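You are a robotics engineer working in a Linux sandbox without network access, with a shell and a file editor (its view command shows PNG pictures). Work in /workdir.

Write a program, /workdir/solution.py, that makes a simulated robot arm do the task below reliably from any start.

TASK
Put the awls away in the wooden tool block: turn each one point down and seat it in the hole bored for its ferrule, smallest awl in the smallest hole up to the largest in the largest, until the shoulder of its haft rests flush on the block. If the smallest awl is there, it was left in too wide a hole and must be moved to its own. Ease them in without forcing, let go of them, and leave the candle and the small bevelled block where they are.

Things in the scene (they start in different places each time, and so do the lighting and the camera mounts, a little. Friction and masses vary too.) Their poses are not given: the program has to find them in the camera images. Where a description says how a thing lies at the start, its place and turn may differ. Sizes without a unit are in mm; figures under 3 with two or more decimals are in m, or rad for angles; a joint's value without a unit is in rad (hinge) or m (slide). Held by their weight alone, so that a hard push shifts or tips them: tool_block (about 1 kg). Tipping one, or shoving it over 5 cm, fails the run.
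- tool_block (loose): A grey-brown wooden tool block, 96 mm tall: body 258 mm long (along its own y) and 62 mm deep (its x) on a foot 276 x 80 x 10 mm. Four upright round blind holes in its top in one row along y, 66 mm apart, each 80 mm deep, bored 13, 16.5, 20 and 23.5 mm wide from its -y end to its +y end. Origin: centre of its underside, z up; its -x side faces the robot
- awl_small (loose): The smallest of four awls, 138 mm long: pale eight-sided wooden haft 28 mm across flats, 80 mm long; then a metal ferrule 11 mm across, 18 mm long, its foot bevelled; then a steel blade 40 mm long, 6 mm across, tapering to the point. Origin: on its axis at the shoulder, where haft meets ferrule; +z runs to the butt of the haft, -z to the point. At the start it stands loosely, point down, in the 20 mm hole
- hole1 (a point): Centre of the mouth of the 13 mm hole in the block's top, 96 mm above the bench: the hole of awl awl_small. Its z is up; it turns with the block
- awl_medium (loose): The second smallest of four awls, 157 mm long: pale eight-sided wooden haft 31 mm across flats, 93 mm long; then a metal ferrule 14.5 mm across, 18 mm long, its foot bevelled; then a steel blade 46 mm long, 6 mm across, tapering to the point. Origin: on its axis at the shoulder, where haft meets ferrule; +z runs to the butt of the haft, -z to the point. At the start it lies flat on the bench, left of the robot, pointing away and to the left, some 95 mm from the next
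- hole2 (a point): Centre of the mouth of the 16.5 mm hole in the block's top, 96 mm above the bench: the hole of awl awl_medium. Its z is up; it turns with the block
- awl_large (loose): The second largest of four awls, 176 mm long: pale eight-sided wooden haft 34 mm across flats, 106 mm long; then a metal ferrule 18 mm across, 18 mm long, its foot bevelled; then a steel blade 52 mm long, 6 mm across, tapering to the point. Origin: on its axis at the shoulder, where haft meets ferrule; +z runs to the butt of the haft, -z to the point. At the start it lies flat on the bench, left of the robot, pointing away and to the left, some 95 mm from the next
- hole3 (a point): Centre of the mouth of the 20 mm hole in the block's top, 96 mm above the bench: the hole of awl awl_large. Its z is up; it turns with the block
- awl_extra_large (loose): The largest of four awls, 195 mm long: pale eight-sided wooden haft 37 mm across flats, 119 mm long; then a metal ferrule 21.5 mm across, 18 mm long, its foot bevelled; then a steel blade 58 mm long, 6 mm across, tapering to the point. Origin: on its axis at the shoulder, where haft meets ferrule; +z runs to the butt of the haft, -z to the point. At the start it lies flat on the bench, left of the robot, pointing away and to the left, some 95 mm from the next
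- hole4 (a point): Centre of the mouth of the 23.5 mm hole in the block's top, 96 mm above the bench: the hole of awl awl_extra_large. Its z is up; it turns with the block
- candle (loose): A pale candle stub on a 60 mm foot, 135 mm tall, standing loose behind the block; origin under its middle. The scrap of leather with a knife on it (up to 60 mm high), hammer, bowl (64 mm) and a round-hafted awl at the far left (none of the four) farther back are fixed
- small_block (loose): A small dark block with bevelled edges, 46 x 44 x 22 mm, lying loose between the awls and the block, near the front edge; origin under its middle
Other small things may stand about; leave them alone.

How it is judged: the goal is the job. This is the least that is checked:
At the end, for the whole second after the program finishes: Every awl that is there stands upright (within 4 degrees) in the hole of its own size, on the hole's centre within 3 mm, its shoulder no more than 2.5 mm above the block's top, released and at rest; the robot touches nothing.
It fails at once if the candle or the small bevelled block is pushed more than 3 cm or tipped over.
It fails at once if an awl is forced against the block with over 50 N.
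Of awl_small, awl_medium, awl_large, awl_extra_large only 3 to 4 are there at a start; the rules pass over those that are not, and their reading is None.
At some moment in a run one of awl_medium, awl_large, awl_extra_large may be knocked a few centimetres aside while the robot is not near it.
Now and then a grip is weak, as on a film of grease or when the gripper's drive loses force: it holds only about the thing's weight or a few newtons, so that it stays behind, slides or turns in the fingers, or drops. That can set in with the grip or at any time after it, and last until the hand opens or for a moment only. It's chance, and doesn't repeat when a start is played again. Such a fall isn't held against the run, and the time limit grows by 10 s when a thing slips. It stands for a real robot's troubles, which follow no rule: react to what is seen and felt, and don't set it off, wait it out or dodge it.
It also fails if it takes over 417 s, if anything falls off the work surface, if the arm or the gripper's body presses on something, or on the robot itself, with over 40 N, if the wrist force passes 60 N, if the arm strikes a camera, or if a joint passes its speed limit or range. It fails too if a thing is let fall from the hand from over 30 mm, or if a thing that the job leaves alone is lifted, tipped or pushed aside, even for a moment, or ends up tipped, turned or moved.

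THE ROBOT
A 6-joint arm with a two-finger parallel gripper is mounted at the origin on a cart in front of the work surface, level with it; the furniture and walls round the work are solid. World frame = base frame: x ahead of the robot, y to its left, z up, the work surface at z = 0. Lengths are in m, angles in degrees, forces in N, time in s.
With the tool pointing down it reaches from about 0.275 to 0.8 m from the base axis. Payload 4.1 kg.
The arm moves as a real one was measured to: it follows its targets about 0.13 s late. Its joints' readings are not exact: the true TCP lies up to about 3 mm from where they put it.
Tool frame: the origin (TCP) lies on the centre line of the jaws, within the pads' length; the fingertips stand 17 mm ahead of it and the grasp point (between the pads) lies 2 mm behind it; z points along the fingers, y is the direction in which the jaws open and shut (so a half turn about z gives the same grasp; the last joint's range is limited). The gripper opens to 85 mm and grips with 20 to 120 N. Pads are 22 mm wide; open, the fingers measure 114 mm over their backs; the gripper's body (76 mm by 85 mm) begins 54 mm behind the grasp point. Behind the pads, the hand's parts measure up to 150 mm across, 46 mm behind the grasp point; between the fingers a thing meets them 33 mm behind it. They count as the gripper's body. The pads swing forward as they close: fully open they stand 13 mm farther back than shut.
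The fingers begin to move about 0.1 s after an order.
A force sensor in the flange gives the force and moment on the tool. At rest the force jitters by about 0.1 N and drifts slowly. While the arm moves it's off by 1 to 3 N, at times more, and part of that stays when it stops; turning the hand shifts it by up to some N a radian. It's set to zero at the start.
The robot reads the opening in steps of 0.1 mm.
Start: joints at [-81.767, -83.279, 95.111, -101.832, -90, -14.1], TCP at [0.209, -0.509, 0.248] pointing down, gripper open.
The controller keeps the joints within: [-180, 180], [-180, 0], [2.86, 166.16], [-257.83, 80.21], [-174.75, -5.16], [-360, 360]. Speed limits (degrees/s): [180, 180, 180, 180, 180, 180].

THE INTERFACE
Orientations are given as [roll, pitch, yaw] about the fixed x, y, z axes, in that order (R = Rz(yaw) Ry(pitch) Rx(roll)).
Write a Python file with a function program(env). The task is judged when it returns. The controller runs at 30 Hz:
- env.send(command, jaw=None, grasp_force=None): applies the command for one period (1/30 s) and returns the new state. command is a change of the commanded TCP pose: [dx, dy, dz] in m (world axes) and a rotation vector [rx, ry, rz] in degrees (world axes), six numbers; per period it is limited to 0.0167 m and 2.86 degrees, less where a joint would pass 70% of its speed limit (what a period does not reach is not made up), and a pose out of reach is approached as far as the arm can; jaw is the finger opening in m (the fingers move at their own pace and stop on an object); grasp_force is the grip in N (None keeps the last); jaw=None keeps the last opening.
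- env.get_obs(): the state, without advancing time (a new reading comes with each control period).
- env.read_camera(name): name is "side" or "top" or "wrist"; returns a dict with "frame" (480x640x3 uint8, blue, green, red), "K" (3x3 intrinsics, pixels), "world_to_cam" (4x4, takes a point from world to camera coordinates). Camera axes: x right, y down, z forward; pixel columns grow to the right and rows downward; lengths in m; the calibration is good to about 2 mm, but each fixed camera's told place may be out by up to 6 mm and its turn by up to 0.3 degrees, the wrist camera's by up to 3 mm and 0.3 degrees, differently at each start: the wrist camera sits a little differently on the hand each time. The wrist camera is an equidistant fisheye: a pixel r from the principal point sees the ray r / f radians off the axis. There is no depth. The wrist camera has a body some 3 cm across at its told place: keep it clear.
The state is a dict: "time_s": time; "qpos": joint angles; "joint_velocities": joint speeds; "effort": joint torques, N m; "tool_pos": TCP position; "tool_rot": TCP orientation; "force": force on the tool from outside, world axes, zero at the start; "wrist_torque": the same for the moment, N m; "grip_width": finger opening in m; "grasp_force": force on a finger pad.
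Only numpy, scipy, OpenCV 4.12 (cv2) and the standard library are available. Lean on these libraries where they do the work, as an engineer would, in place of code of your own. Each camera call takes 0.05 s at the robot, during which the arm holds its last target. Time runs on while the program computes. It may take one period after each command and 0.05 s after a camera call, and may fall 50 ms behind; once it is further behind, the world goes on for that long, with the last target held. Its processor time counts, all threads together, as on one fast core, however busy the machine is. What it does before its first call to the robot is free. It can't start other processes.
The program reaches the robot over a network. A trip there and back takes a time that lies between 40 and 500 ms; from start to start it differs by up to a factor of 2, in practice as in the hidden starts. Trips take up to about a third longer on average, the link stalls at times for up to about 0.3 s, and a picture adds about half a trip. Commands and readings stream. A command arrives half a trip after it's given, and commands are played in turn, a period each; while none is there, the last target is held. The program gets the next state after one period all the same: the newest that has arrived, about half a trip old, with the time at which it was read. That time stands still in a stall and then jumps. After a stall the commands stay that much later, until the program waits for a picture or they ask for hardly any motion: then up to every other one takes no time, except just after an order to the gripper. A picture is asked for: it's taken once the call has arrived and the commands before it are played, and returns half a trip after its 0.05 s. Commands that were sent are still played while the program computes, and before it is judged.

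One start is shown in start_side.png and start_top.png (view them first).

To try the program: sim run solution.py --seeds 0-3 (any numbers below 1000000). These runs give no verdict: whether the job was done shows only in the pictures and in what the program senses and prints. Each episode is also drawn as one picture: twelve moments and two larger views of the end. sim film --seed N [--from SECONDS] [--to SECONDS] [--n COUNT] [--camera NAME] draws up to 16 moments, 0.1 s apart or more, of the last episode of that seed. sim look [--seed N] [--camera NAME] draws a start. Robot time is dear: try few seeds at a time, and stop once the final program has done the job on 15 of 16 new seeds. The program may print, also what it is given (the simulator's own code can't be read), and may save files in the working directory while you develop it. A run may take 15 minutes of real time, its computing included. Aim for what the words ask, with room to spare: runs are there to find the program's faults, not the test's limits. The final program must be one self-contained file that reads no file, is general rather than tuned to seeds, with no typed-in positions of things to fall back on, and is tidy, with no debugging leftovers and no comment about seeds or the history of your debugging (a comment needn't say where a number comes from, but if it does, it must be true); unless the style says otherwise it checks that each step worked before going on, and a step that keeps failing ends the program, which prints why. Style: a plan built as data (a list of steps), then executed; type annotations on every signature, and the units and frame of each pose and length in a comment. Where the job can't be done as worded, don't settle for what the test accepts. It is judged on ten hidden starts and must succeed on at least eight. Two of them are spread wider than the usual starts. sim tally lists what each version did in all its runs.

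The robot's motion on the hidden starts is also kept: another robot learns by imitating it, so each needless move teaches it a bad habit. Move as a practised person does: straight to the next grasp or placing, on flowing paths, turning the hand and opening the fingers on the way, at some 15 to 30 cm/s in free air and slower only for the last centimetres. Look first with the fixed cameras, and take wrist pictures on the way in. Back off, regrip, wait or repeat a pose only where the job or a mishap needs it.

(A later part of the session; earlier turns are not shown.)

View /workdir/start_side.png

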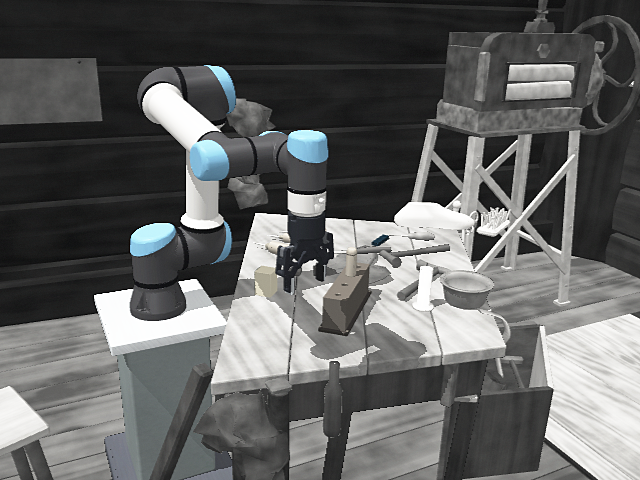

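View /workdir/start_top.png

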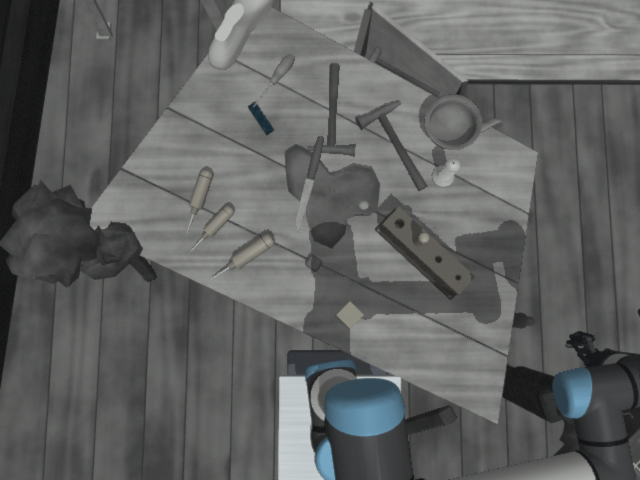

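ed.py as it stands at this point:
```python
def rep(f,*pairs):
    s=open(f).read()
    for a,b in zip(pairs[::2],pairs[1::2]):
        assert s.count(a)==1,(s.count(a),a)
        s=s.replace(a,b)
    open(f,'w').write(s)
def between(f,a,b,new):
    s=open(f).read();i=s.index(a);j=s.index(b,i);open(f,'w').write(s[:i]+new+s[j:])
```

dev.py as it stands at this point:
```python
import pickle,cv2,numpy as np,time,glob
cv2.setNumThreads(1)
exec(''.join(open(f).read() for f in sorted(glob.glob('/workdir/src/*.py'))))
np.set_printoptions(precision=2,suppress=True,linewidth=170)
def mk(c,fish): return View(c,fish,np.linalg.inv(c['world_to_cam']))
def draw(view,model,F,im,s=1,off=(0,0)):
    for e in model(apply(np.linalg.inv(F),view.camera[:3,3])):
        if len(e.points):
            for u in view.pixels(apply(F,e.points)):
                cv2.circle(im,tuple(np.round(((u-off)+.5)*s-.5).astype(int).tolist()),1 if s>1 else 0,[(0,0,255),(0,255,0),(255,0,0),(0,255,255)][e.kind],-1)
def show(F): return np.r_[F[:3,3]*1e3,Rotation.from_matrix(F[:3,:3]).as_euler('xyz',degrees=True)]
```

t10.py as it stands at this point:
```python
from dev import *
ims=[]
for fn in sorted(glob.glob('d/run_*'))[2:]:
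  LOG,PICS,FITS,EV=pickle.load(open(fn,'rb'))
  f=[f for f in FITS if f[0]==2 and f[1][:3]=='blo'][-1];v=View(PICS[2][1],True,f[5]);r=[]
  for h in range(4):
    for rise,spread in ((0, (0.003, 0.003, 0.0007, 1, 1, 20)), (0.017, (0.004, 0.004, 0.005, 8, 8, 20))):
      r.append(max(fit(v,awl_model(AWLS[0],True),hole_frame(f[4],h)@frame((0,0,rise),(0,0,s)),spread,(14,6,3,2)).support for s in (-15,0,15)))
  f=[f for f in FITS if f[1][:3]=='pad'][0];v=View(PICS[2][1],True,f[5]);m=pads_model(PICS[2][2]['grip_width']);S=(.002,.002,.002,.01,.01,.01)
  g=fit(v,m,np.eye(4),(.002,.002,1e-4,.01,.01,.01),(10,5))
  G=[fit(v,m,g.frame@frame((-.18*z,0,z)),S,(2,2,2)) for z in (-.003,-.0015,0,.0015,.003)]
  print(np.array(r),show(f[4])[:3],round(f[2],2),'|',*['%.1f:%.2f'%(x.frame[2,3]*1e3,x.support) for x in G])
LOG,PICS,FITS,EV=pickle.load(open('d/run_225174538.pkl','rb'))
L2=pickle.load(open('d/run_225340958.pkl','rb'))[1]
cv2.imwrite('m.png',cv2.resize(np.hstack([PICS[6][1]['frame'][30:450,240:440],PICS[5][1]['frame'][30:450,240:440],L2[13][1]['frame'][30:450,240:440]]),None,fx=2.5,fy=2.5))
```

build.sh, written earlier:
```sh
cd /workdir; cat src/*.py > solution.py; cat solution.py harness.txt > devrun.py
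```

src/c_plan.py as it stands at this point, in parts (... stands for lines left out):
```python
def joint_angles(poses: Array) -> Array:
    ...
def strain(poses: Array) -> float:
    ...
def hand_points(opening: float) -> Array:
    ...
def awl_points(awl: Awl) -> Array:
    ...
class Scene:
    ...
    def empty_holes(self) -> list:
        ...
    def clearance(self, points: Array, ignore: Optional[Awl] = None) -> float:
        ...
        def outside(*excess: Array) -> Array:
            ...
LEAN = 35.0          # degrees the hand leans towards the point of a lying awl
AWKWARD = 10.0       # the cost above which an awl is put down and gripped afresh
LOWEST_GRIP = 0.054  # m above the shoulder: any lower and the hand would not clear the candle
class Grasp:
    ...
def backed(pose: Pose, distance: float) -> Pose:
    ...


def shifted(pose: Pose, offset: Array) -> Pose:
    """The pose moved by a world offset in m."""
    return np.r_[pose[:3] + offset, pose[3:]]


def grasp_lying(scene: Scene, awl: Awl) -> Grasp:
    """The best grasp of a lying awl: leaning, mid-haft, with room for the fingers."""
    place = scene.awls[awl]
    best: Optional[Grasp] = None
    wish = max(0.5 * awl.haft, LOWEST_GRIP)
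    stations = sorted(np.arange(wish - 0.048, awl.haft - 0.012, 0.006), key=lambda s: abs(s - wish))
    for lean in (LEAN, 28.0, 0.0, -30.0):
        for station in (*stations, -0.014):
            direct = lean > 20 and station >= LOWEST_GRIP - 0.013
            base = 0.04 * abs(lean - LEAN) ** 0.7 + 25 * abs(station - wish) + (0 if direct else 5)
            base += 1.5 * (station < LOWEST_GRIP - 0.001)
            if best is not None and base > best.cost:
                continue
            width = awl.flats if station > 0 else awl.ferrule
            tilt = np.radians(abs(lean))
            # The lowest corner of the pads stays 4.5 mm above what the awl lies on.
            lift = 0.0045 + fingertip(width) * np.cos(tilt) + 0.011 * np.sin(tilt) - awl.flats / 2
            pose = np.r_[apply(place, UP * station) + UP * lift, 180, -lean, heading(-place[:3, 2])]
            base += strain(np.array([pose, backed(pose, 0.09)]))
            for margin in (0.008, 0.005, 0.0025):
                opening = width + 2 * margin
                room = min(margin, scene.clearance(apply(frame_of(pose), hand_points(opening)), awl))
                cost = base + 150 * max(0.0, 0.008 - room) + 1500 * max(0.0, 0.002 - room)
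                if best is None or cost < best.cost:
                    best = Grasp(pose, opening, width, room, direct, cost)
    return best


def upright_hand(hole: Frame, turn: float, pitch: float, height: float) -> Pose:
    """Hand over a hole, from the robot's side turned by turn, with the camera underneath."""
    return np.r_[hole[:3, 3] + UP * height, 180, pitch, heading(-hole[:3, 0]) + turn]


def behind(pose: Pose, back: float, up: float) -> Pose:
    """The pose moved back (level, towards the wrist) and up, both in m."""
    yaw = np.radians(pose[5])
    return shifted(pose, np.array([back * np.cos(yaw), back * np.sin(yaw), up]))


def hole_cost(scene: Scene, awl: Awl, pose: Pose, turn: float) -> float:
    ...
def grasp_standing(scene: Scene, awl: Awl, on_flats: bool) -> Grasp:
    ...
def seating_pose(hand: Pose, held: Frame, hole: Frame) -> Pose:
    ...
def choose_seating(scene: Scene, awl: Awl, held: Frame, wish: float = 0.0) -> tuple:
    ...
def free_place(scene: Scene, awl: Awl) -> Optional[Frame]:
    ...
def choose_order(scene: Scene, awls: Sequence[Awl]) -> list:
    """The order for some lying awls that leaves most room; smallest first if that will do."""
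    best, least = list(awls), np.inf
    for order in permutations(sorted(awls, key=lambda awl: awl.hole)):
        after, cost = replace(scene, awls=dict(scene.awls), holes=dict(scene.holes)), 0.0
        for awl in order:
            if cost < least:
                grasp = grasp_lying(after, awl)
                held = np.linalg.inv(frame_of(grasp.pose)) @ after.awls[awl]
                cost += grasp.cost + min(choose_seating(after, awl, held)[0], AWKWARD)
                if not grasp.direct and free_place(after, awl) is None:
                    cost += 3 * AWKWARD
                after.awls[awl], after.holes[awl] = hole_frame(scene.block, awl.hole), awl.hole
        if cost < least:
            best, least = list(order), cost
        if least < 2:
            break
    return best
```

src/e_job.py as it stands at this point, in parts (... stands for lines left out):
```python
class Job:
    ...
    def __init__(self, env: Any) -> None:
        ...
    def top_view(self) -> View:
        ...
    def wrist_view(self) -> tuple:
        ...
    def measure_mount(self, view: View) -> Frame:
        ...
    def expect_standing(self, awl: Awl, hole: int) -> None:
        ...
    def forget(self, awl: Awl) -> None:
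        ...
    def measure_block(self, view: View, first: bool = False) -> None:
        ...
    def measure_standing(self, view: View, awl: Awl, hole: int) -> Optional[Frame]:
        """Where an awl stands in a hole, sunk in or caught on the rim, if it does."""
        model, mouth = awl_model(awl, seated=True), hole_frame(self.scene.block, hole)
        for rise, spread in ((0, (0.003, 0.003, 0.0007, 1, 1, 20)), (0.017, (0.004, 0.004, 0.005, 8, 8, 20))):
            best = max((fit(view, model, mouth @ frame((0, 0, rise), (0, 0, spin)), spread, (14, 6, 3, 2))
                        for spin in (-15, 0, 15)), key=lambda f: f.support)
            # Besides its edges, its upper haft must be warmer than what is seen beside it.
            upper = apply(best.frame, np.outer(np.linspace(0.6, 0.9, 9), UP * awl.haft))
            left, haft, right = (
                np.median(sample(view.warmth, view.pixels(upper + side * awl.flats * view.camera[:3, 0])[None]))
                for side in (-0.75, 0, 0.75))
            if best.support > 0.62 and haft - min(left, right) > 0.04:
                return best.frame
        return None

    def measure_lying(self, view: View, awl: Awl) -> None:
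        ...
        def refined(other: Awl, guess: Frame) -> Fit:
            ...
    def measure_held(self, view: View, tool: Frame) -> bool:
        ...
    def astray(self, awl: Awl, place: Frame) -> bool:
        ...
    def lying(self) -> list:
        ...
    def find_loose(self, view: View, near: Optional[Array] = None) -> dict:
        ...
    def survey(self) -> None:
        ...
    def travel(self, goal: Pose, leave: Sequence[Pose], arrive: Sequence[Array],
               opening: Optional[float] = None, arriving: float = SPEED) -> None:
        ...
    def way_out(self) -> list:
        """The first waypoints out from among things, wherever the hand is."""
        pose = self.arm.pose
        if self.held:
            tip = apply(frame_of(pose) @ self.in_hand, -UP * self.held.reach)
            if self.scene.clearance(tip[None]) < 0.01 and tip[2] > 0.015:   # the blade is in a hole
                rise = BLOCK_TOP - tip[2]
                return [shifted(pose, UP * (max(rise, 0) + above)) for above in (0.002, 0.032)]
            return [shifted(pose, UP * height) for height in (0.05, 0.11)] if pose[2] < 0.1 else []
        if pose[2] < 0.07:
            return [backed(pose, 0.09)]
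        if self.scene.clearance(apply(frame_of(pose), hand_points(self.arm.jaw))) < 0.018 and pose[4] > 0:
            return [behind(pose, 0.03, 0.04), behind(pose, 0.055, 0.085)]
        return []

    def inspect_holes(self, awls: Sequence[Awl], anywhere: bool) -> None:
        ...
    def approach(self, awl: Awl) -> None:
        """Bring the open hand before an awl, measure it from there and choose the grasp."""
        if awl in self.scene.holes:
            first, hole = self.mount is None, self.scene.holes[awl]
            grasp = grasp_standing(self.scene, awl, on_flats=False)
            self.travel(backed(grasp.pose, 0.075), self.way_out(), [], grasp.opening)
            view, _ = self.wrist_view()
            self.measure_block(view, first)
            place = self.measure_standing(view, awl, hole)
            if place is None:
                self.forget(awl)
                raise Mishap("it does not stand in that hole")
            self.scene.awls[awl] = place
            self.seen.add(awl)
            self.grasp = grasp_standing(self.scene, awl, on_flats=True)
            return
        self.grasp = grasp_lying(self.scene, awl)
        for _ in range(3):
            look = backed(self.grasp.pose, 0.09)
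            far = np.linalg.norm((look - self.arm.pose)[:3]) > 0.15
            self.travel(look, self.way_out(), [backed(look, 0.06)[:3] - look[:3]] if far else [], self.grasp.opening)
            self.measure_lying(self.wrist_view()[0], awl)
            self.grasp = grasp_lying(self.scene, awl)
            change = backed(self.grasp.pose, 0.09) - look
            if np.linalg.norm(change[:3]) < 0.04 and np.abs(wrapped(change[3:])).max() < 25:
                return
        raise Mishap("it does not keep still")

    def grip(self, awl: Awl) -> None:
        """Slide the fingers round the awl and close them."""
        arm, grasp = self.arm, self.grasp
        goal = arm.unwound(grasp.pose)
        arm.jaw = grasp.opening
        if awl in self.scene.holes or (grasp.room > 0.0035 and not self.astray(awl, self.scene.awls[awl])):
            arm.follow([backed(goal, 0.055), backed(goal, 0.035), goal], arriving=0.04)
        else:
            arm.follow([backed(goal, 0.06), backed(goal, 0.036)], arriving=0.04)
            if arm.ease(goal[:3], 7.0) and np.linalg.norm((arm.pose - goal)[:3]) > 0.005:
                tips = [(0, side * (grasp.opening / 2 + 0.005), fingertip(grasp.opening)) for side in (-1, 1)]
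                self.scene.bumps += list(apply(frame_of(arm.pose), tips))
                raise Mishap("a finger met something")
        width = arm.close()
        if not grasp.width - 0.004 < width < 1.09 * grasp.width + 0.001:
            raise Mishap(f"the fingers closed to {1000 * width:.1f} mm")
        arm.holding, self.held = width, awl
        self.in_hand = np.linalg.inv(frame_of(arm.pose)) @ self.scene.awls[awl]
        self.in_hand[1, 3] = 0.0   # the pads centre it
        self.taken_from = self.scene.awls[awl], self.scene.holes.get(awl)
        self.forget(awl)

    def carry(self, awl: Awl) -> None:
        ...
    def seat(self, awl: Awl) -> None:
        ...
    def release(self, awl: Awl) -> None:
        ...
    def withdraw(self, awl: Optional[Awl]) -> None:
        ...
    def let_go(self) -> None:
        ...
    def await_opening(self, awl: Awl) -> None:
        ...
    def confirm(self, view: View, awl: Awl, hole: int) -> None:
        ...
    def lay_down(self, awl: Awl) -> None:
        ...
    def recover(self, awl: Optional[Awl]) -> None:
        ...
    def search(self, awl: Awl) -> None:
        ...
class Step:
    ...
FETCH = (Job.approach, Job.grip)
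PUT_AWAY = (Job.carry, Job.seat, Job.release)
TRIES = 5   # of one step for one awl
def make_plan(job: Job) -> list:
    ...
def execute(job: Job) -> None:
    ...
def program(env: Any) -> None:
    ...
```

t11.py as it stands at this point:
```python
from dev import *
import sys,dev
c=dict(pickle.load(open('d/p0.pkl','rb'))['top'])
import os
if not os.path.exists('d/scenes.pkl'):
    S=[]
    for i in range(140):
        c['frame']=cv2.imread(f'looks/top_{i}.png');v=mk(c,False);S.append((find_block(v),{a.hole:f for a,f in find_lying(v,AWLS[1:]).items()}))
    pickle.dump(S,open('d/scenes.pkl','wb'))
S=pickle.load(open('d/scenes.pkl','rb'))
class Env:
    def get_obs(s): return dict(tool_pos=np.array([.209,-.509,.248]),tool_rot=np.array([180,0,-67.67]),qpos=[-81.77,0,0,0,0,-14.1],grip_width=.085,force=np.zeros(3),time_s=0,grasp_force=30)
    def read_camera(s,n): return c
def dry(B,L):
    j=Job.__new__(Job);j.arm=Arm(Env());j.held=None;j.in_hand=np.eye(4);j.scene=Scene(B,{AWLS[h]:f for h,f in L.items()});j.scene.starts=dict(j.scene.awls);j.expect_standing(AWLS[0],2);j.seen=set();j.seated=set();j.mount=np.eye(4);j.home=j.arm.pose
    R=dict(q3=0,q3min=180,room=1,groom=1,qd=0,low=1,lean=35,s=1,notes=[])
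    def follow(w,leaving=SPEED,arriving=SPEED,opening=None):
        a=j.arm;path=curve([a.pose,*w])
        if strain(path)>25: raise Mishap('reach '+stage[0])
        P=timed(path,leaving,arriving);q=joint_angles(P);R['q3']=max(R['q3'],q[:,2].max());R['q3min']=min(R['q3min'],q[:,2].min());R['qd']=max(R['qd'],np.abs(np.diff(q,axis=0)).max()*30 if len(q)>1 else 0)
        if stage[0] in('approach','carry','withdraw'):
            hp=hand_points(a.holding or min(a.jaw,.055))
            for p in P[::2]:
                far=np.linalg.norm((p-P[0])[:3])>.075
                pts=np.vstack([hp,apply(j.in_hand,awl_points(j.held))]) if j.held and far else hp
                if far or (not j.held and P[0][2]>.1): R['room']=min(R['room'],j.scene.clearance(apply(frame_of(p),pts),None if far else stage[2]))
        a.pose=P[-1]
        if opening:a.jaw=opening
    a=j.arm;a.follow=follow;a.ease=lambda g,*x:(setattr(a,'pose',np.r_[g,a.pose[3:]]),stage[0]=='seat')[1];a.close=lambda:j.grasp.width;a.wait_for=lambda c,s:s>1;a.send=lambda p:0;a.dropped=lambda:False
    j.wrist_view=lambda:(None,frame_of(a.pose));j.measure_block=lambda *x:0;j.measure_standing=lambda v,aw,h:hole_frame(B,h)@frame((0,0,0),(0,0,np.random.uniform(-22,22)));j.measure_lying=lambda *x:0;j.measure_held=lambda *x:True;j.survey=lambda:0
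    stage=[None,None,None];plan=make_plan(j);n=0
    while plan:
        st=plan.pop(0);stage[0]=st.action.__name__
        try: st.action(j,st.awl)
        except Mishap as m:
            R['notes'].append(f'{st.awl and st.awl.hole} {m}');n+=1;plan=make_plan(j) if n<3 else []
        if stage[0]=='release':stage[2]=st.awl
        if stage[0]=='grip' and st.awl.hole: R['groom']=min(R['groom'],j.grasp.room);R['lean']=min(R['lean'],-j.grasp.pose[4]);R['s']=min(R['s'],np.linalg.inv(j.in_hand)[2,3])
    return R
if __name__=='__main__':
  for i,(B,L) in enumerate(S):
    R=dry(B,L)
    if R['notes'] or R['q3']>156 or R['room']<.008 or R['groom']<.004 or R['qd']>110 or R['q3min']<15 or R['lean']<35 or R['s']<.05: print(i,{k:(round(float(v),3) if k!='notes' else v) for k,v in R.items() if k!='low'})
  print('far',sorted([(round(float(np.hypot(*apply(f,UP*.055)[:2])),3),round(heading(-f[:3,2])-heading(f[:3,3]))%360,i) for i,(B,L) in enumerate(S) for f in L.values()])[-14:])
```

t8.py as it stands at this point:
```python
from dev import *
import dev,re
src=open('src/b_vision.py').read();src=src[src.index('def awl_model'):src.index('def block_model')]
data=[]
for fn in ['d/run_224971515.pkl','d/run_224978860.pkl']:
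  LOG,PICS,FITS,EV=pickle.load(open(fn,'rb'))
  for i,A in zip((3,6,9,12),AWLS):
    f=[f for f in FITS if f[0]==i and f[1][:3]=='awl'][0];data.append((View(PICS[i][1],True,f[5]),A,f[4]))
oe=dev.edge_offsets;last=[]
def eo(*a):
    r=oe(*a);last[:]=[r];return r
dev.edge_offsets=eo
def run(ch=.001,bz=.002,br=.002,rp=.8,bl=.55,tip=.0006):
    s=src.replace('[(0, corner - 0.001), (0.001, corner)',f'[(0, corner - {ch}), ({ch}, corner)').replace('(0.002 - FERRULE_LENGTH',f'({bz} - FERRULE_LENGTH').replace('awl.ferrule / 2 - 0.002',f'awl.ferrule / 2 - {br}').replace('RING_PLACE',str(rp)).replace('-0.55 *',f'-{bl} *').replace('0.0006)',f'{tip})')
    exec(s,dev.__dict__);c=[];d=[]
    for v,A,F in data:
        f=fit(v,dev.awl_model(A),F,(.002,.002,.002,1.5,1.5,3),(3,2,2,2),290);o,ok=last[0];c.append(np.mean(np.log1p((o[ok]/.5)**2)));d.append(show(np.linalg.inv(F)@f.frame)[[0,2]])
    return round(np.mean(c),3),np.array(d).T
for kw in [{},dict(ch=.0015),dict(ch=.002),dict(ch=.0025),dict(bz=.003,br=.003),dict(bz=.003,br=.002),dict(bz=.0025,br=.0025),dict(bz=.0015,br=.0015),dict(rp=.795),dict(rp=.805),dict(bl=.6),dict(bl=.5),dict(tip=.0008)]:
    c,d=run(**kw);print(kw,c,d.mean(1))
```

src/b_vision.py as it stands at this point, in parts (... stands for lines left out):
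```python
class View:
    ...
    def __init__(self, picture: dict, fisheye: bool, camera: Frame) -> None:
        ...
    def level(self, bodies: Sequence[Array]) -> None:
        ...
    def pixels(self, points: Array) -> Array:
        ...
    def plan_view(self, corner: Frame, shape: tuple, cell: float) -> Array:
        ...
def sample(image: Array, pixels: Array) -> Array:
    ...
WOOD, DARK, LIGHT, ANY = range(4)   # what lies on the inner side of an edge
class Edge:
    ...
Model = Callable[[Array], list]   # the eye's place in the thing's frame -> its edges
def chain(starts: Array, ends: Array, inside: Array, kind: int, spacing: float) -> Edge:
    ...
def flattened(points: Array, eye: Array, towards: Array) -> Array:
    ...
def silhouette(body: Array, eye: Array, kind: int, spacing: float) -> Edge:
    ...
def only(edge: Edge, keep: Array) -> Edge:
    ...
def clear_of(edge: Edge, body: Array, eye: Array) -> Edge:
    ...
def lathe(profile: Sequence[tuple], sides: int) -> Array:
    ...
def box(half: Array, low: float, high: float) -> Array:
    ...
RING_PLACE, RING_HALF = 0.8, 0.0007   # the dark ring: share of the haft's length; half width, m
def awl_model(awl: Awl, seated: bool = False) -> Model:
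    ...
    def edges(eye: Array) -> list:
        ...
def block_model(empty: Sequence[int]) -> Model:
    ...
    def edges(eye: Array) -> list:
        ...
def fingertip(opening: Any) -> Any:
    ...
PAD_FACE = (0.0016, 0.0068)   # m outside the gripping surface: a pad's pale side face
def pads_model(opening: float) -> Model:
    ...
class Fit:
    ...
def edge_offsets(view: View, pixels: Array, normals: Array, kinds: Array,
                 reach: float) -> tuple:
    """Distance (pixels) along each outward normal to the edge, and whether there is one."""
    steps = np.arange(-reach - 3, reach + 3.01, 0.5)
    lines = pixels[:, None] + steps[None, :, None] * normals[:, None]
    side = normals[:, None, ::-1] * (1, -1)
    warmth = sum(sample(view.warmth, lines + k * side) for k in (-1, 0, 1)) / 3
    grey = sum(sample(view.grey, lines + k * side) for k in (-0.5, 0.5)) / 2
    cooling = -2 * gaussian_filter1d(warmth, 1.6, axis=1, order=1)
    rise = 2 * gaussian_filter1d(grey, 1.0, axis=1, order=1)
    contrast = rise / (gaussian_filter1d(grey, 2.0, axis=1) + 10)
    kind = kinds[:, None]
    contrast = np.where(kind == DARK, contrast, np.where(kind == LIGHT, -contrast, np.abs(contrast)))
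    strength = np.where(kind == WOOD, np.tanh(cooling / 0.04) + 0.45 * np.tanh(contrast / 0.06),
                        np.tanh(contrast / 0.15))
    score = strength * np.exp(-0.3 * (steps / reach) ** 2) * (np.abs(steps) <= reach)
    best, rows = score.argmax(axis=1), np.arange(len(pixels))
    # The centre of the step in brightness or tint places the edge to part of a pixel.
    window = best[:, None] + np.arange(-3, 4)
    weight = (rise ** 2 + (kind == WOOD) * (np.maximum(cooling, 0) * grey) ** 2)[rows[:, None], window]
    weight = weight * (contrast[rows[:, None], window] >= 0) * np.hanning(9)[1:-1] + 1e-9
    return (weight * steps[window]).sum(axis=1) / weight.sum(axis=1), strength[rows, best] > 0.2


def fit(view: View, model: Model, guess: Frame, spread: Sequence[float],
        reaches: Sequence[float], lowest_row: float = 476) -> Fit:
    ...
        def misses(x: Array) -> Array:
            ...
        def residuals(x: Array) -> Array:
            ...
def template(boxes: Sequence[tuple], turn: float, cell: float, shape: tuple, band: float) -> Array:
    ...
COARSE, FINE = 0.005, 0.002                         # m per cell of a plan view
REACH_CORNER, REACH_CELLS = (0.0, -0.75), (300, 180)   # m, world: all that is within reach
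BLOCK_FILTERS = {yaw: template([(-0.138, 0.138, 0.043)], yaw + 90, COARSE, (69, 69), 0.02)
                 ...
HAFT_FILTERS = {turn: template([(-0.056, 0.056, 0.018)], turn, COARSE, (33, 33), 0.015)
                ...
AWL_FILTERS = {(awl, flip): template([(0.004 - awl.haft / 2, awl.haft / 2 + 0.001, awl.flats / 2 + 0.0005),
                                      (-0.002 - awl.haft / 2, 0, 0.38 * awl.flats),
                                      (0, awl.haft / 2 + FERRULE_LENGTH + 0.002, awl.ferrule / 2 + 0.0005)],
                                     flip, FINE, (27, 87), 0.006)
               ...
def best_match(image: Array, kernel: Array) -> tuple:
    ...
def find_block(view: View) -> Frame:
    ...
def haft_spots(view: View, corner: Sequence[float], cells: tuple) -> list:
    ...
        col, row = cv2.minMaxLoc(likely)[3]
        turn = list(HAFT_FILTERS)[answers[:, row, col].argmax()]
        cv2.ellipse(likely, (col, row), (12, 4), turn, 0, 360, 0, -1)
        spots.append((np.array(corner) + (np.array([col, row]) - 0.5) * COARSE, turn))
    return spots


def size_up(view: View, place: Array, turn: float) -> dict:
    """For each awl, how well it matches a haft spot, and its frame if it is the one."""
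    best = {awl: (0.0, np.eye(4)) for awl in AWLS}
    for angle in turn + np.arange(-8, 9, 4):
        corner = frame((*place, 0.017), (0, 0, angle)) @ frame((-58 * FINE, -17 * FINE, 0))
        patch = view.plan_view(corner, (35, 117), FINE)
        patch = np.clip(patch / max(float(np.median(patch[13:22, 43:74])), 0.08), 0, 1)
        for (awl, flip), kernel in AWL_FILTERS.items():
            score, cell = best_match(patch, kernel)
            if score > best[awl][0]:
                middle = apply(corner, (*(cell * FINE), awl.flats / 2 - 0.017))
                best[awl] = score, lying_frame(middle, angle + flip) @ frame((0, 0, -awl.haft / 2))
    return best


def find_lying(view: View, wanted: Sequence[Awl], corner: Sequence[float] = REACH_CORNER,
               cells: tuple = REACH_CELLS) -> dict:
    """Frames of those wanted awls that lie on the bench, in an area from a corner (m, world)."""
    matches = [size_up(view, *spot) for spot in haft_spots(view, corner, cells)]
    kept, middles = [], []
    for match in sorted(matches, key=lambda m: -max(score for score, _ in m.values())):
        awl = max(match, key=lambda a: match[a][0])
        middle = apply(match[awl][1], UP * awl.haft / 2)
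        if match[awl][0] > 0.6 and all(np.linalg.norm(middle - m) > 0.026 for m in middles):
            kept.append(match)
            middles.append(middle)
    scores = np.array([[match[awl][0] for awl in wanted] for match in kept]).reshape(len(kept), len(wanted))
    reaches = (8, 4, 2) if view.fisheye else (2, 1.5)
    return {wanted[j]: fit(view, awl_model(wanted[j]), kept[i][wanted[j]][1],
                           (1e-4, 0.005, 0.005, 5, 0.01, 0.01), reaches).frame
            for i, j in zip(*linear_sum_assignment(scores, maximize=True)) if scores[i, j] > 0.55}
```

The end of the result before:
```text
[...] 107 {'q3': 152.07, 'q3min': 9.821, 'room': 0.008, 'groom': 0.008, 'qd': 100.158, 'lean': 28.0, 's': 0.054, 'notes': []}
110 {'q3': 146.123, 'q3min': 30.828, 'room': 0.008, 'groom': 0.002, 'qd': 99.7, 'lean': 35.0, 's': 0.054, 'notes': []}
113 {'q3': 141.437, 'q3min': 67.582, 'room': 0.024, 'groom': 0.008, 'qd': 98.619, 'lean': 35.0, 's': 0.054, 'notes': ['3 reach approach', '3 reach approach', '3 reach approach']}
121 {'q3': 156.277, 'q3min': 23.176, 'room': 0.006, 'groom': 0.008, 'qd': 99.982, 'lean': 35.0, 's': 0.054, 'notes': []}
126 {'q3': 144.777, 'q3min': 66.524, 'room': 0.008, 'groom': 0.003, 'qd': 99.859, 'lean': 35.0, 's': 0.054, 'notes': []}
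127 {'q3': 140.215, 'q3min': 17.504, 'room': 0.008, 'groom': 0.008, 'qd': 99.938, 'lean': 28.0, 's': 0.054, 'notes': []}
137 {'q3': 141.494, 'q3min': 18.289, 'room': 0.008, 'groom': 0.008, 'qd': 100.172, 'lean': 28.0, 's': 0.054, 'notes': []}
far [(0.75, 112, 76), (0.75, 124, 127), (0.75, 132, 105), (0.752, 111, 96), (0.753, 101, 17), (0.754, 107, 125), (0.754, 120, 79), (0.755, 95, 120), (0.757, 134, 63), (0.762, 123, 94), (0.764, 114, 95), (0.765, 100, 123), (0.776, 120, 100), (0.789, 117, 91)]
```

```bash
cd /workdir; python3 - <<'E'
from ed import *
P='src/c_plan.py';J='src/e_job.py'
rep(P,"base += strain(np.array([pose, backed(pose, 0.09)]))","base += strain(np.array([pose, backed(pose, 0.05), shifted(pose, 0.06 * UP)]))",
"def upright_hand(",'''def viewing_pose(grasp: Pose) -> Pose:
    """Where to look from on the way to a lying awl; leaning less if that is hard to reach."""
    return min((backed(np.r_[grasp[:4], share * grasp[4], grasp[5]], 0.09) for share in (1, 0.7, 0.4, 0.1)),
               key=strain)


def raised(pose: Pose, up: float, inwards: float) -> Pose:
    """The pose moved up and towards the robot's base, both in m."""
    return shifted(pose, np.r_[-inwards * pose[:2] / np.hypot(*pose[:2]), up])


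def upright_hand(''')
between(J,"            look = backed(self.grasp.pose, 0.09)","            if np.linalg.norm(change[:3]) < 0.04",'''            aim = self.grasp.pose
            self.travel(viewing_pose(aim), self.way_out(), [], self.grasp.opening)
            self.measure_lying(self.wrist_view()[0], awl)
            self.grasp = grasp_lying(self.scene, awl)
            change = self.grasp.pose - aim
''')
rep(J,"return [shifted(pose, UP * height) for height in (0.05, 0.11)] if pose[2] < 0.1 else []","return [raised(pose, 0.05, 0), raised(pose, 0.11, 0.03)] if pose[2] < 0.1 else []",
"            return [backed(pose, 0.09)]","            return [raised(pose, 0.075 - pose[2], 0), raised(pose, 0.11 - pose[2], 0.02)]",
"[backed(goal, 0.055), backed(goal, 0.035), goal]","[backed(goal, 0.05), backed(goal, 0.03), goal]","[backed(goal, 0.06), backed(goal, 0.036)]","[backed(goal, 0.052), backed(goal, 0.036)]")
E
sh build.sh; python3 t11.py; cat > t12.py <<'E'
from t11 import *
rng=np.random.default_rng(0)
bs=np.array([show(B)[[0,1,5]] for B,L in S]);ls=np.array([[*f[:2,3],heading(-f[:3,2])%360] for B,L in S for f in L.values()]);print(bs.min(0),bs.max(0),ls.min(0),ls.max(0))
bad=0
for i,(B,L) in enumerate(S):
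    b=bs.mean(0)+1.35*(bs[i]-bs.mean(0));B=frame((b[0]/1e3,b[1]/1e3,0),(0,0,b[2]));M={}
    for h,f in L.items():
        x=np.array([*f[:2,3],heading(-f[:3,2])%360]);x=ls.mean(0)+1.2*(x-ls.mean(0));M[h]=lying_frame((*x[:2],f[2,3]),x[2])
    R=dry(B,M)
    if R['notes'] or R['q3']>158 or R['room']<.005 or R['groom']<.002 or R['qd']>110 or R['q3min']<8: print(i,b,{k:(round(float(v),3) if k!='notes' else v) for k,v in R.items() if k!='low'})
E
python3 t12.py
```

```text
2 {'q3': 135.504, 'q3min': 16.304, 'room': 0.008, 'groom': 0.008, 'qd': 100.061, 'lean': 28.0, 's': 0.054, 'notes': []}
63 {'q3': 143.185, 'q3min': 15.729, 'room': 0.015, 'groom': 0.008, 'qd': 99.709, 'lean': 28.0, 's': 0.054, 'notes': []}
68 {'q3': 150.345, 'q3min': 84.463, 'room': 0.011, 'groom': 0.004, 'qd': 99.336, 'lean': 28.0, 's': 0.054, 'notes': []}
72 {'q3': 145.484, 'q3min': 47.922, 'room': 0.008, 'groom': 0.003, 'qd': 99.51, 'lean': 35.0, 's': 0.054, 'notes': []}
90 {'q3': 146.289, 'q3min': 20.124, 'room': 0.008, 'groom': 0.008, 'qd': 99.605, 'lean': 28.0, 's': 0.054, 'notes': []}
106 {'q3': 160.907, 'q3min': 57.399, 'room': 0.006, 'groom': 0.008, 'qd': 99.853, 'lean': 35.0, 's': 0.054, 'notes': []}
110 {'q3': 146.125, 'q3min': 41.045, 'room': 0.008, 'groom': 0.002, 'qd': 99.423, 'lean': 35.0, 's': 0.054, 'notes': []}
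121 {'q3': 156.277, 'q3min': 35.322, 'room': 0.006, 'groom': 0.008, 'qd': 99.788, 'lean': 35.0, 's': 0.054, 'notes': []}
126 {'q3': 144.781, 'q3min': 71.109, 'room': 0.008, 'groom': 0.003, 'qd': 99.549, 'lean': 35.0, 's': 0.054, 'notes': []}
far [(0.75, 112, 76), (0.75, 124, 127), (0.75, 132, 105), (0.752, 111, 96), (0.753, 101, 17), (0.754, 107, 125), (0.754, 120, 79), (0.755, 95, 120), (0.757, 134, 63), (0.762, 123, 94), (0.764, 114, 95), (0.765, 100, 123), (0.776, 120, 100), (0.789, 117, 91)]
[ 384.99 -352.98  -74.  ] [ 574.63 -129.73   -6.84] [ 0.35  0.13 94.26] [  0.7    0.45 342.2 ]
79 [351.02 -85.68 -15.46] {'q3': 149.546, 'q3min': 16.457, 'room': 0.015, 'groom': 0.008, 'qd': 99.49, 'lean': 28.0, 's': 0.054, 'notes': ['1 it had to be put down for a better grip', '1 it had to be put down for a better grip', '1 it had to be put down for a better grip']}
91 [ 521.28 -228.37  -41.17] {'q3': 144.153, 'q3min': 50.284, 'room': 0.008, 'groom': 0.008, 'qd': 99.95, 'lean': 0.0, 's': 0.054, 'notes': ['1 it had to be put down for a better grip']}
106 [ 391.02 -138.54  -25.05] {'q3': 152.398, 'q3min': 53.08, 'room': 0.013, 'groom': 0.008, 'qd': 99.65, 'lean': 35.0, 's': 0.054, 'notes': ['1 it had to be put down for a better grip', '1 it had to be put down for a better grip', '1 it had to be put down for a better grip']}
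121 [ 405.12 -166.6   -37.33] {'q3': 160.067, 'q3min': 19.944, 'room': 0.006, 'groom': 0.008, 'qd': 99.801, 'lean': 35.0, 's': 0.054, 'notes': []}
```

```bash
cd /workdir; python3 - <<'E'
from ed import *
P='src/c_plan.py'
between(P,"def grasp_lying(","def viewing_pose(",'''def grasp_lying(scene: Scene, awl: Awl) -> Grasp:
    """The best grasp of a lying awl: leaning, mid-haft, with room here and at its hole."""
    place, best = scene.awls[awl], None
    wish = max(0.5 * awl.haft, LOWEST_GRIP)
    # Stations: m from the shoulder. The last is on the ferrule, for a haft that is hemmed in.
    stations = [*sorted(np.arange(wish - 0.048, awl.haft - 0.012, 0.006), key=lambda s: abs(s - wish)), -0.014]
    for lean in (LEAN, 28.0, 46.0, 0.0, -30.0):
        seating = None
        for station in stations:
            direct = lean > 20 and station > LOWEST_GRIP - 0.013
            base = 0.04 * abs(lean - LEAN) ** 0.7 + 25 * abs(station - wish)
            base += 1.5 * (station < LOWEST_GRIP - 0.001) + (0 if direct else AWKWARD)
            butt_in_palm = lean > LEAN and awl.haft - station > 0.028
            if butt_in_palm or (best is not None and base > best.cost):
                continue
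            width, tilt = awl.flats if station > 0 else awl.ferrule, np.radians(abs(lean))
            # The lowest corner of the pads stays 4.5 mm above what the awl lies on.
            lift = 0.0045 + fingertip(width) * np.cos(tilt) + 0.011 * np.sin(tilt) - awl.flats / 2
            pose = np.r_[apply(place, UP * station) + UP * lift, 180, -lean, heading(-place[:3, 2])]
            base += strain(np.array([pose, backed(pose, 0.05), shifted(pose, 0.06 * UP)]))
            if direct:
                if seating is None:
                    seating = choose_seating(scene, awl, np.linalg.inv(frame_of(pose)) @ place)[0]
                base += min(seating, 0.8 * AWKWARD)
            for margin in (0.008, 0.005, 0.0025):
                opening = width + 2 * margin
                room = min(margin, scene.clearance(apply(frame_of(pose), hand_points(opening)), awl))
                cost = base + 150 * max(0.0, 0.008 - room) + 2500 * max(0.0, 0.002 - room)
                if best is None or cost < best.cost:
                    best = Grasp(pose, opening, width, room, direct, cost)
    return best


''')
rep(P,"""                held = np.linalg.inv(frame_of(grasp.pose)) @ after.awls[awl]
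                cost += grasp.cost + min(choose_seating(after, awl, held)[0], AWKWARD)
""","                cost += grasp.cost\n")
E
sh build.sh; python3 t11.py | grep -v far; python3 t12.py; cat > t13.py <<'E'
from t11 import *
for i,(B,L) in enumerate(S):
    for h,f in L.items():
        if not 80<heading(-f[:3,2])%360<200:
            print(i,h,show(f));c['frame']=cv2.imread(f'looks/top_{i}.png');v=mk(c,False);im=cv2.resize(c['frame'][130:330,130:330],None,fx=4,fy=4)
            for h,f in L.items(): draw(v,awl_model(AWLS[h]),f,im,4,(130,130))
            cv2.imwrite('m.png',np.hstack([im,cv2.resize(np.clip(100+600*v.warmth[130:330,130:330],0,255).astype(np.uint8)[...,None].repeat(3,2),None,fx=4,fy=4)]))
T=[]
for B,L in S:
    sc=Scene(B,{AWLS[h]:f for h,f in L.items()});sc.starts=dict(sc.awls);t=time.process_time();choose_order(sc,list(sc.awls));T.append(time.process_time()-t)
print(np.percentile(T,[50,90,100]))
E
python3 t13.py
```

View /workdir/m.png

```text
2 {'q3': 135.504, 'q3min': 16.304, 'room': 0.008, 'groom': 0.008, 'qd': 100.061, 'lean': 28.0, 's': 0.054, 'notes': []}
63 {'q3': 143.185, 'q3min': 15.729, 'room': 0.015, 'groom': 0.008, 'qd': 99.677, 'lean': 28.0, 's': 0.054, 'notes': []}
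68 {'q3': 150.345, 'q3min': 84.463, 'room': 0.011, 'groom': 0.004, 'qd': 99.336, 'lean': 28.0, 's': 0.054, 'notes': []}
72 {'q3': 145.484, 'q3min': 47.922, 'room': 0.008, 'groom': 0.003, 'qd': 99.51, 'lean': 35.0, 's': 0.054, 'notes': []}
90 {'q3': 150.947, 'q3min': 20.124, 'room': 0.008, 'groom': 0.008, 'qd': 99.946, 'lean': 28.0, 's': 0.054, 'notes': []}
110 {'q3': 146.125, 'q3min': 41.045, 'room': 0.008, 'groom': 0.002, 'qd': 99.423, 'lean': 35.0, 's': 0.054, 'notes': []}
121 {'q3': 151.804, 'q3min': 35.322, 'room': 0.008, 'groom': 0.008, 'qd': 99.753, 'lean': 35.0, 's': 0.054, 'notes': []}
122 {'q3': 151.389, 'q3min': 52.776, 'room': 0.008, 'groom': 0.008, 'qd': 99.828, 'lean': 35.0, 's': 0.054, 'notes': []}
126 {'q3': 144.781, 'q3min': 71.109, 'room': 0.008, 'groom': 0.003, 'qd': 99.549, 'lean': 35.0, 's': 0.054, 'notes': []}
[ 384.99 -352.98  -74.  ] [ 574.63 -129.73   -6.84] [ 0.35  0.13 94.26] [  0.7    0.45 342.2 ]
79 [351.02 -85.68 -15.46] {'q3': 159.633, 'q3min': 16.457, 'room': 0.001, 'groom': 0.008, 'qd': 103.927, 'lean': 28.0, 's': 0.054, 'notes': ['1 it had to be put down for a better grip']}
106 [ 391.02 -138.54  -25.05] {'q3': 152.398, 'q3min': 53.08, 'room': 0.001, 'groom': 0.008, 'qd': 99.746, 'lean': 35.0, 's': 0.054, 'notes': []}
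78 3 [516.63 339.68  18.5  -64.46 -90.    46.66]
[0.01 0.05 0.66]
```

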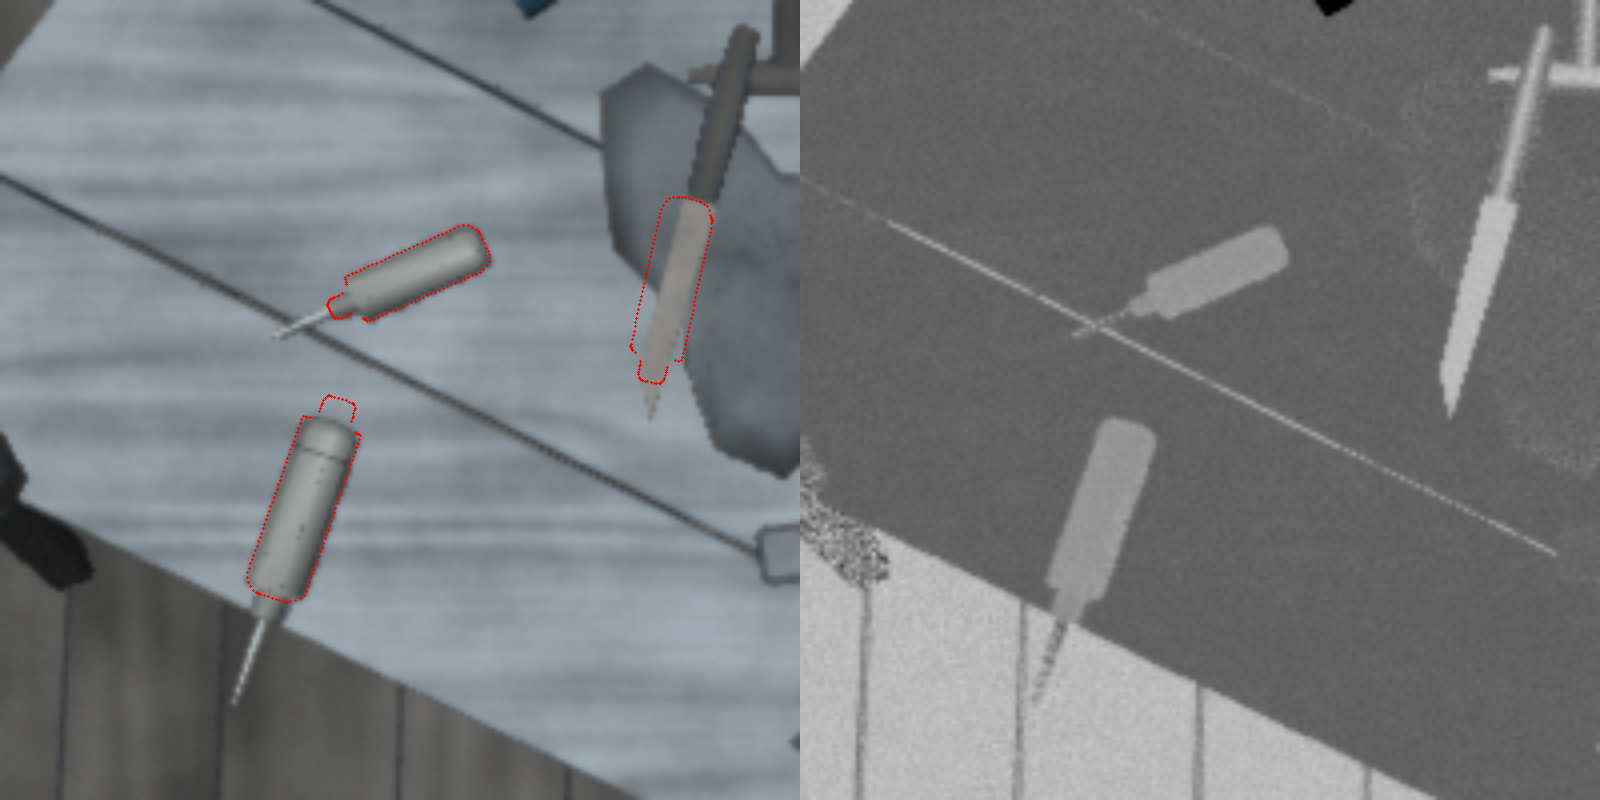

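```bash
cd /workdir; python3 - <<'E'
from ed import *
V='src/b_vision.py'
s=open(V).read();s=s[:s.index('def size_up(')]+'''def size_up(view: View, place: Array, turn: float) -> dict:
    """For each awl and way round: how well it matches a haft spot, and its frame if it does."""
    best = {key: (0.0, np.eye(4)) for key in AWL_FILTERS}
    for angle in turn + np.arange(-8, 9, 4):
        corner = frame((*place, 0.017), (0, 0, angle)) @ frame((-58 * FINE, -17 * FINE, 0))
        patch = view.plan_view(corner, (35, 117), FINE)
        patch = np.clip(patch / max(float(np.median(patch[13:22, 43:74])), 0.08), 0, 1)
        for (awl, flip), kernel in AWL_FILTERS.items():
            score, (col, row) = best_match(patch, kernel)
            half = int(0.42 * awl.flats / FINE)
            filled = patch[row - half:row + half + 1, col - 14:col + 15].mean(axis=1).min() > 0.45
            if filled and score > best[awl, flip][0]:
                middle = apply(corner, (col * FINE, row * FINE, awl.flats / 2 - 0.017))
                best[awl, flip] = score, lying_frame(middle, angle + flip) @ frame((0, 0, -awl.haft / 2))
    return best


def find_lying(view: View, wanted: Sequence[Awl], corner: Sequence[float] = REACH_CORNER,
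               cells: tuple = REACH_CELLS) -> dict:
    """Frames of those wanted awls that lie on the bench, in an area from a corner (m, world)."""
    matches = [size_up(view, *spot) for spot in haft_spots(view, corner, cells)]
    kept, middles = [], []
    for match in sorted(matches, key=lambda m: -max(score for score, _ in m.values())):
        (awl, _), (score, place) = max(match.items(), key=lambda item: item[1][0])
        middle = apply(place, UP * awl.haft / 2)
        if score > 0.56 and all(np.linalg.norm(middle - m) > 0.026 for m in middles):
            kept.append(match)
            middles.append(middle)
    scores = np.array([[max(match[awl, 0][0], match[awl, 180][0]) for awl in wanted] for match in kept])
    found = {}
    for i, j in zip(*linear_sum_assignment(scores.reshape(len(kept), len(wanted)), maximize=True)):
        awl, reaches = wanted[j], (8, 4, 2) if view.fisheye else (2, 1.5)
        ways = [(score, fit(view, awl_model(awl), place, (1e-4, 0.005, 0.005, 5, 0.01, 0.01), reaches))
                for score, place in (kept[i][awl, 0], kept[i][awl, 180]) if score > 0.52]
        if ways:
            found[awl] = max(ways, key=lambda way: way[0] + way[1].support)[1].frame
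    return found

''';open(V,'w').write(s)
rep(V,"""    strength = np.where(kind == WOOD, np.tanh(cooling / 0.04) + 0.45 * np.tanh(contrast / 0.06),
                        np.tanh(contrast / 0.15))
""","""    # Wood mostly borders on something cooler, but in a blue light floor and steel look warmer.
    tinted = np.maximum(np.tanh(cooling / 0.04), -0.3 * np.tanh(cooling / 0.04))
    strength = np.where(kind == WOOD, tinted + 0.45 * np.tanh(contrast / 0.06), np.tanh(contrast / 0.15))
""","(np.maximum(cooling, 0) * grey) ** 2","(cooling * grey) ** 2")
rep('src/e_job.py',"if best.support > 0.62 and haft - min(left, right) > 0.04:","if best.support > (0.65 if haft - min(left, right) > 0.04 else 0.85):",
"# Besides its edges, its upper haft must be warmer than what is seen beside it.","# Fewer edges will do if its upper haft is warmer than what is seen beside it.")
E
sh build.sh; cp d/scenes.pkl d/scenes_old.pkl; rm d/scenes.pkl; python3 t11.py >/dev/null; python3 - <<'E'
from dev import *
A=pickle.load(open('d/scenes_old.pkl','rb'));B=pickle.load(open('d/scenes.pkl','rb'))
for i,((b0,l0),(b1,l1)) in enumerate(zip(A,B)):
    d=[np.abs(l0[h]-l1[h])[:3,3].max() for h in l0 if h in l1]
    if set(l0)!=set(l1) or max(d)>.003 or np.abs(b0-b1)[:3,3].max()>.002: print(i,list(l0),list(l1),np.array(d)*1e3)
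E
python3 t10.py | cut -c1-45; sim run devrun.py --seeds 78,28,11,91,106 | grep -v drawn
```

```text
78 [1, 3, 2] [1, 3, 2] [  0.   110.18 422.12]
[0.32 0.6  0.35 0.45 1.   0.41 0.38 0.43] [-0
[0.42 0.37 0.26 0.28 0.98 0.44 0.41 0.43] [0.
[0.39 0.26 0.21 0.25 1.   0.58 0.47 0.47] [ 0
[0.42 0.38 0.37 0.25 0.98 0.64 0.26 0.45] [-2
[0.31 0.29 0.17 0.21 0.98 0.55 0.45 0.53] [-0
[0.45 0.46 0.31 0.3  0.96 0.5  0.31 0.47] [ 0
[0.45 0.46 0.42 0.47 1.   0.37 0.24 0.3 ] [-1
[0.21 0.15 0.29 0.39 0.99 0.49 0.5  0.42] [-0
[0.31 0.31 0.31 0.48 1.   0.63 0.47 0.46] [-1
[0.32 0.27 0.13 0.29 0.99 0.48 0.46 0.44] [ 0
[0.35 0.35 0.29 0.41 0.98 0.61 0.44 0.42] [-1
[0.38 0.33 0.27 0.34 0.95 0.68 0.49 0.5 ] [2.
[0.4  0.4  0.36 0.3  1.   0.56 0.51 0.39] [-1
[0.4  0.45 0.29 0.31 0.98 0.47 0.38 0.38] [ 0
[0.4  0.43 0.31 0.26 1.   0.65 0.49 0.42] [-1
[0.4  0.45 0.27 0.3  0.99 0.54 0.43 0.66] [ 0
seed 78: ran (96.58 s, 7.99 s of it while the program computed)
  peaks (forces smoothed over 0.04 s; joint_speed as a share of its limit): {'wrist_N': 13.84, 'joint_speed': 0.69}
  printed:
      seat 0 dz 1.7 rpy [ 179.9   45.4 -223.7] t 9.9 Fxy before contact 2.1
      seat 1 dz 1.1 rpy [ 179.9   55.3 -215.5] t 22.0 Fxy before contact 2.5
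    25.4 s, approach (large awl): it does not lie where it was seen
    34.8 s, approach (large awl): it does not lie where it was seen
    45.0 s, approach (large awl): it does not lie where it was seen
    55.4 s, approach (large awl): it does not lie where it was seen
    The large awl cannot be found; going on without it.
    65.0 s, approach (extra large awl): it does not lie where it was seen
    74.7 s, approach (extra large awl): it does not lie where it was seen
    85.2 s, approach (extra large awl): it does not lie where it was seen
    The extra large awl cannot be found; going on without it.
    95.0 s, approach (large awl): it does not lie where it was seen
    Stopped: approach (large awl) keeps failing: it does not lie where it was seen
      final [(0, [0.0, 0.0, 0.0]), (1, [0.0, -0.0, 0.0])]
    d/run_227526316.pkl mount [ 1.6 -2.3 -0.1]
seed 28: ran (37.39 s, 0.68 s of it while the program computed)
  peaks (forces smoothed over 0.04 s; joint_speed as a share of its limit): {'wrist_N': 12.81, 'joint_speed': 0.65}
  printed:
      seat 0 dz 1.7 rpy [ 180.    46.5 -219.9] t 10.2 Fxy before contact 2.3
      seat 2 dz 0.4 rpy [ 179.9   55.8 -215.2] t 21.6 Fxy before contact 2.8
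      seat 3 dz 1.0 rpy [ 180.    55.6 -215.2] t 33.5 Fxy before contact 4.3
    Seated: small awl, large awl, extra large awl
      final [(0, [0.5, -0.3, -0.1]), (2, [0.7, -0.0, -0.2]), (3, [-0.1, 0.5, -0.2])]
    d/run_227415069.pkl mount [-1.6  1.  -1.5]
seed 11: ran (53.78 s, 1.05 s of it while the program computed)
  peaks (forces smoothed over 0.04 s; joint_speed as a share of its limit): {'wrist_N': 15.31, 'joint_speed': 0.67}
  printed:
    5.6 s, carry (small awl): the grip went slack
      seat 0 dz 0.9 rpy [ 180.3   45.2 -232.7] t 15.5 Fxy before contact 2.6
      seat 1 dz 1.1 rpy [ 180.3   55.2 -222.6] t 27.2 Fxy before contact 3.3
      seat 2 dz 1.5 rpy [ 180.4   54.  -222.4] t 38.0 Fxy before contact 2.2
      seat 3 dz 1.1 rpy [ 180.5   55.1 -222.2] t 49.9 Fxy before contact 2.9
    Seated: small awl, medium awl, large awl, extra large awl
      final [(3, [1.1, 0.7, 0.2]), (1, [1.1, -0.0, -0.1]), (2, [1.0, 0.3, 0.1]), (0, [1.1, -1.1, -0.8])]
    d/run_227458222.pkl mount [ 2.1 -1.1 -0.9]
seed 91: ran (56.73 s, 1.0 s of it while the program computed)
  peaks (forces smoothed over 0.04 s; joint_speed as a share of its limit): {'wrist_N': 15.97, 'joint_speed': 0.66}
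  printed:
      seat 0 dz 1.4 rpy [ 179.5   45.8 -237. ] t 12.3 Fxy before contact 2.5
      seat 1 dz 0.8 rpy [ 179.9   55.6 -220.1] t 26.4 Fxy before contact 2.8
      seat 2 dz 0.4 rpy [ 179.8   55.6 -220.2] t 39.8 Fxy before contact 2.5
      seat 3 dz 0.5 rpy [ 179.9   55.5 -220.1] t 52.3 Fxy before contact 2.7
    Seated: small awl, medium awl, large awl, extra large awl
      final [(1, [-0.4, -0.7, 0.2]), (3, [-0.2, -0.1, -0.4]), (0, [0.5, -0.4, -0.3]), (2, [-0.2, -0.2, -0.4])]
    d/run_227463120.pkl mount [-1.7 -1.4  1.1]
seed 106: ran (55.15 s, 1.12 s of it while the program computed)
  peaks (forces smoothed over 0.04 s; joint_speed as a share of its limit): {'wrist_N': 17.74, 'joint_speed': 0.68}
  printed:
      seat 0 dz 1.7 rpy [ 179.8   45.4 -229.3] t 12.1 Fxy before contact 2.4
      seat 2 dz 0.7 rpy [ 179.9   55.6 -228.4] t 24.6 Fxy before contact 3.5
      seat 3 dz 1.0 rpy [ 180.1   55.5 -218.1] t 37.7 Fxy before contact 3.7
      seat 1 dz 0.7 rpy [ 180.3   44.6 -208.1] t 51.0 Fxy before contact 2.9
    Seated: small awl, medium awl, large awl, extra large awl
      final [(2, [0.2, 0.4, -0.3]), (1, [1.1, -0.4, 0.3]), (3, [0.6, 0.7, -0.5]), (0, [1.6, -1.3, -0.4])]
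    d/run_227534894.pkl mount [-0.5 -0.7  0.6]
5 run
```

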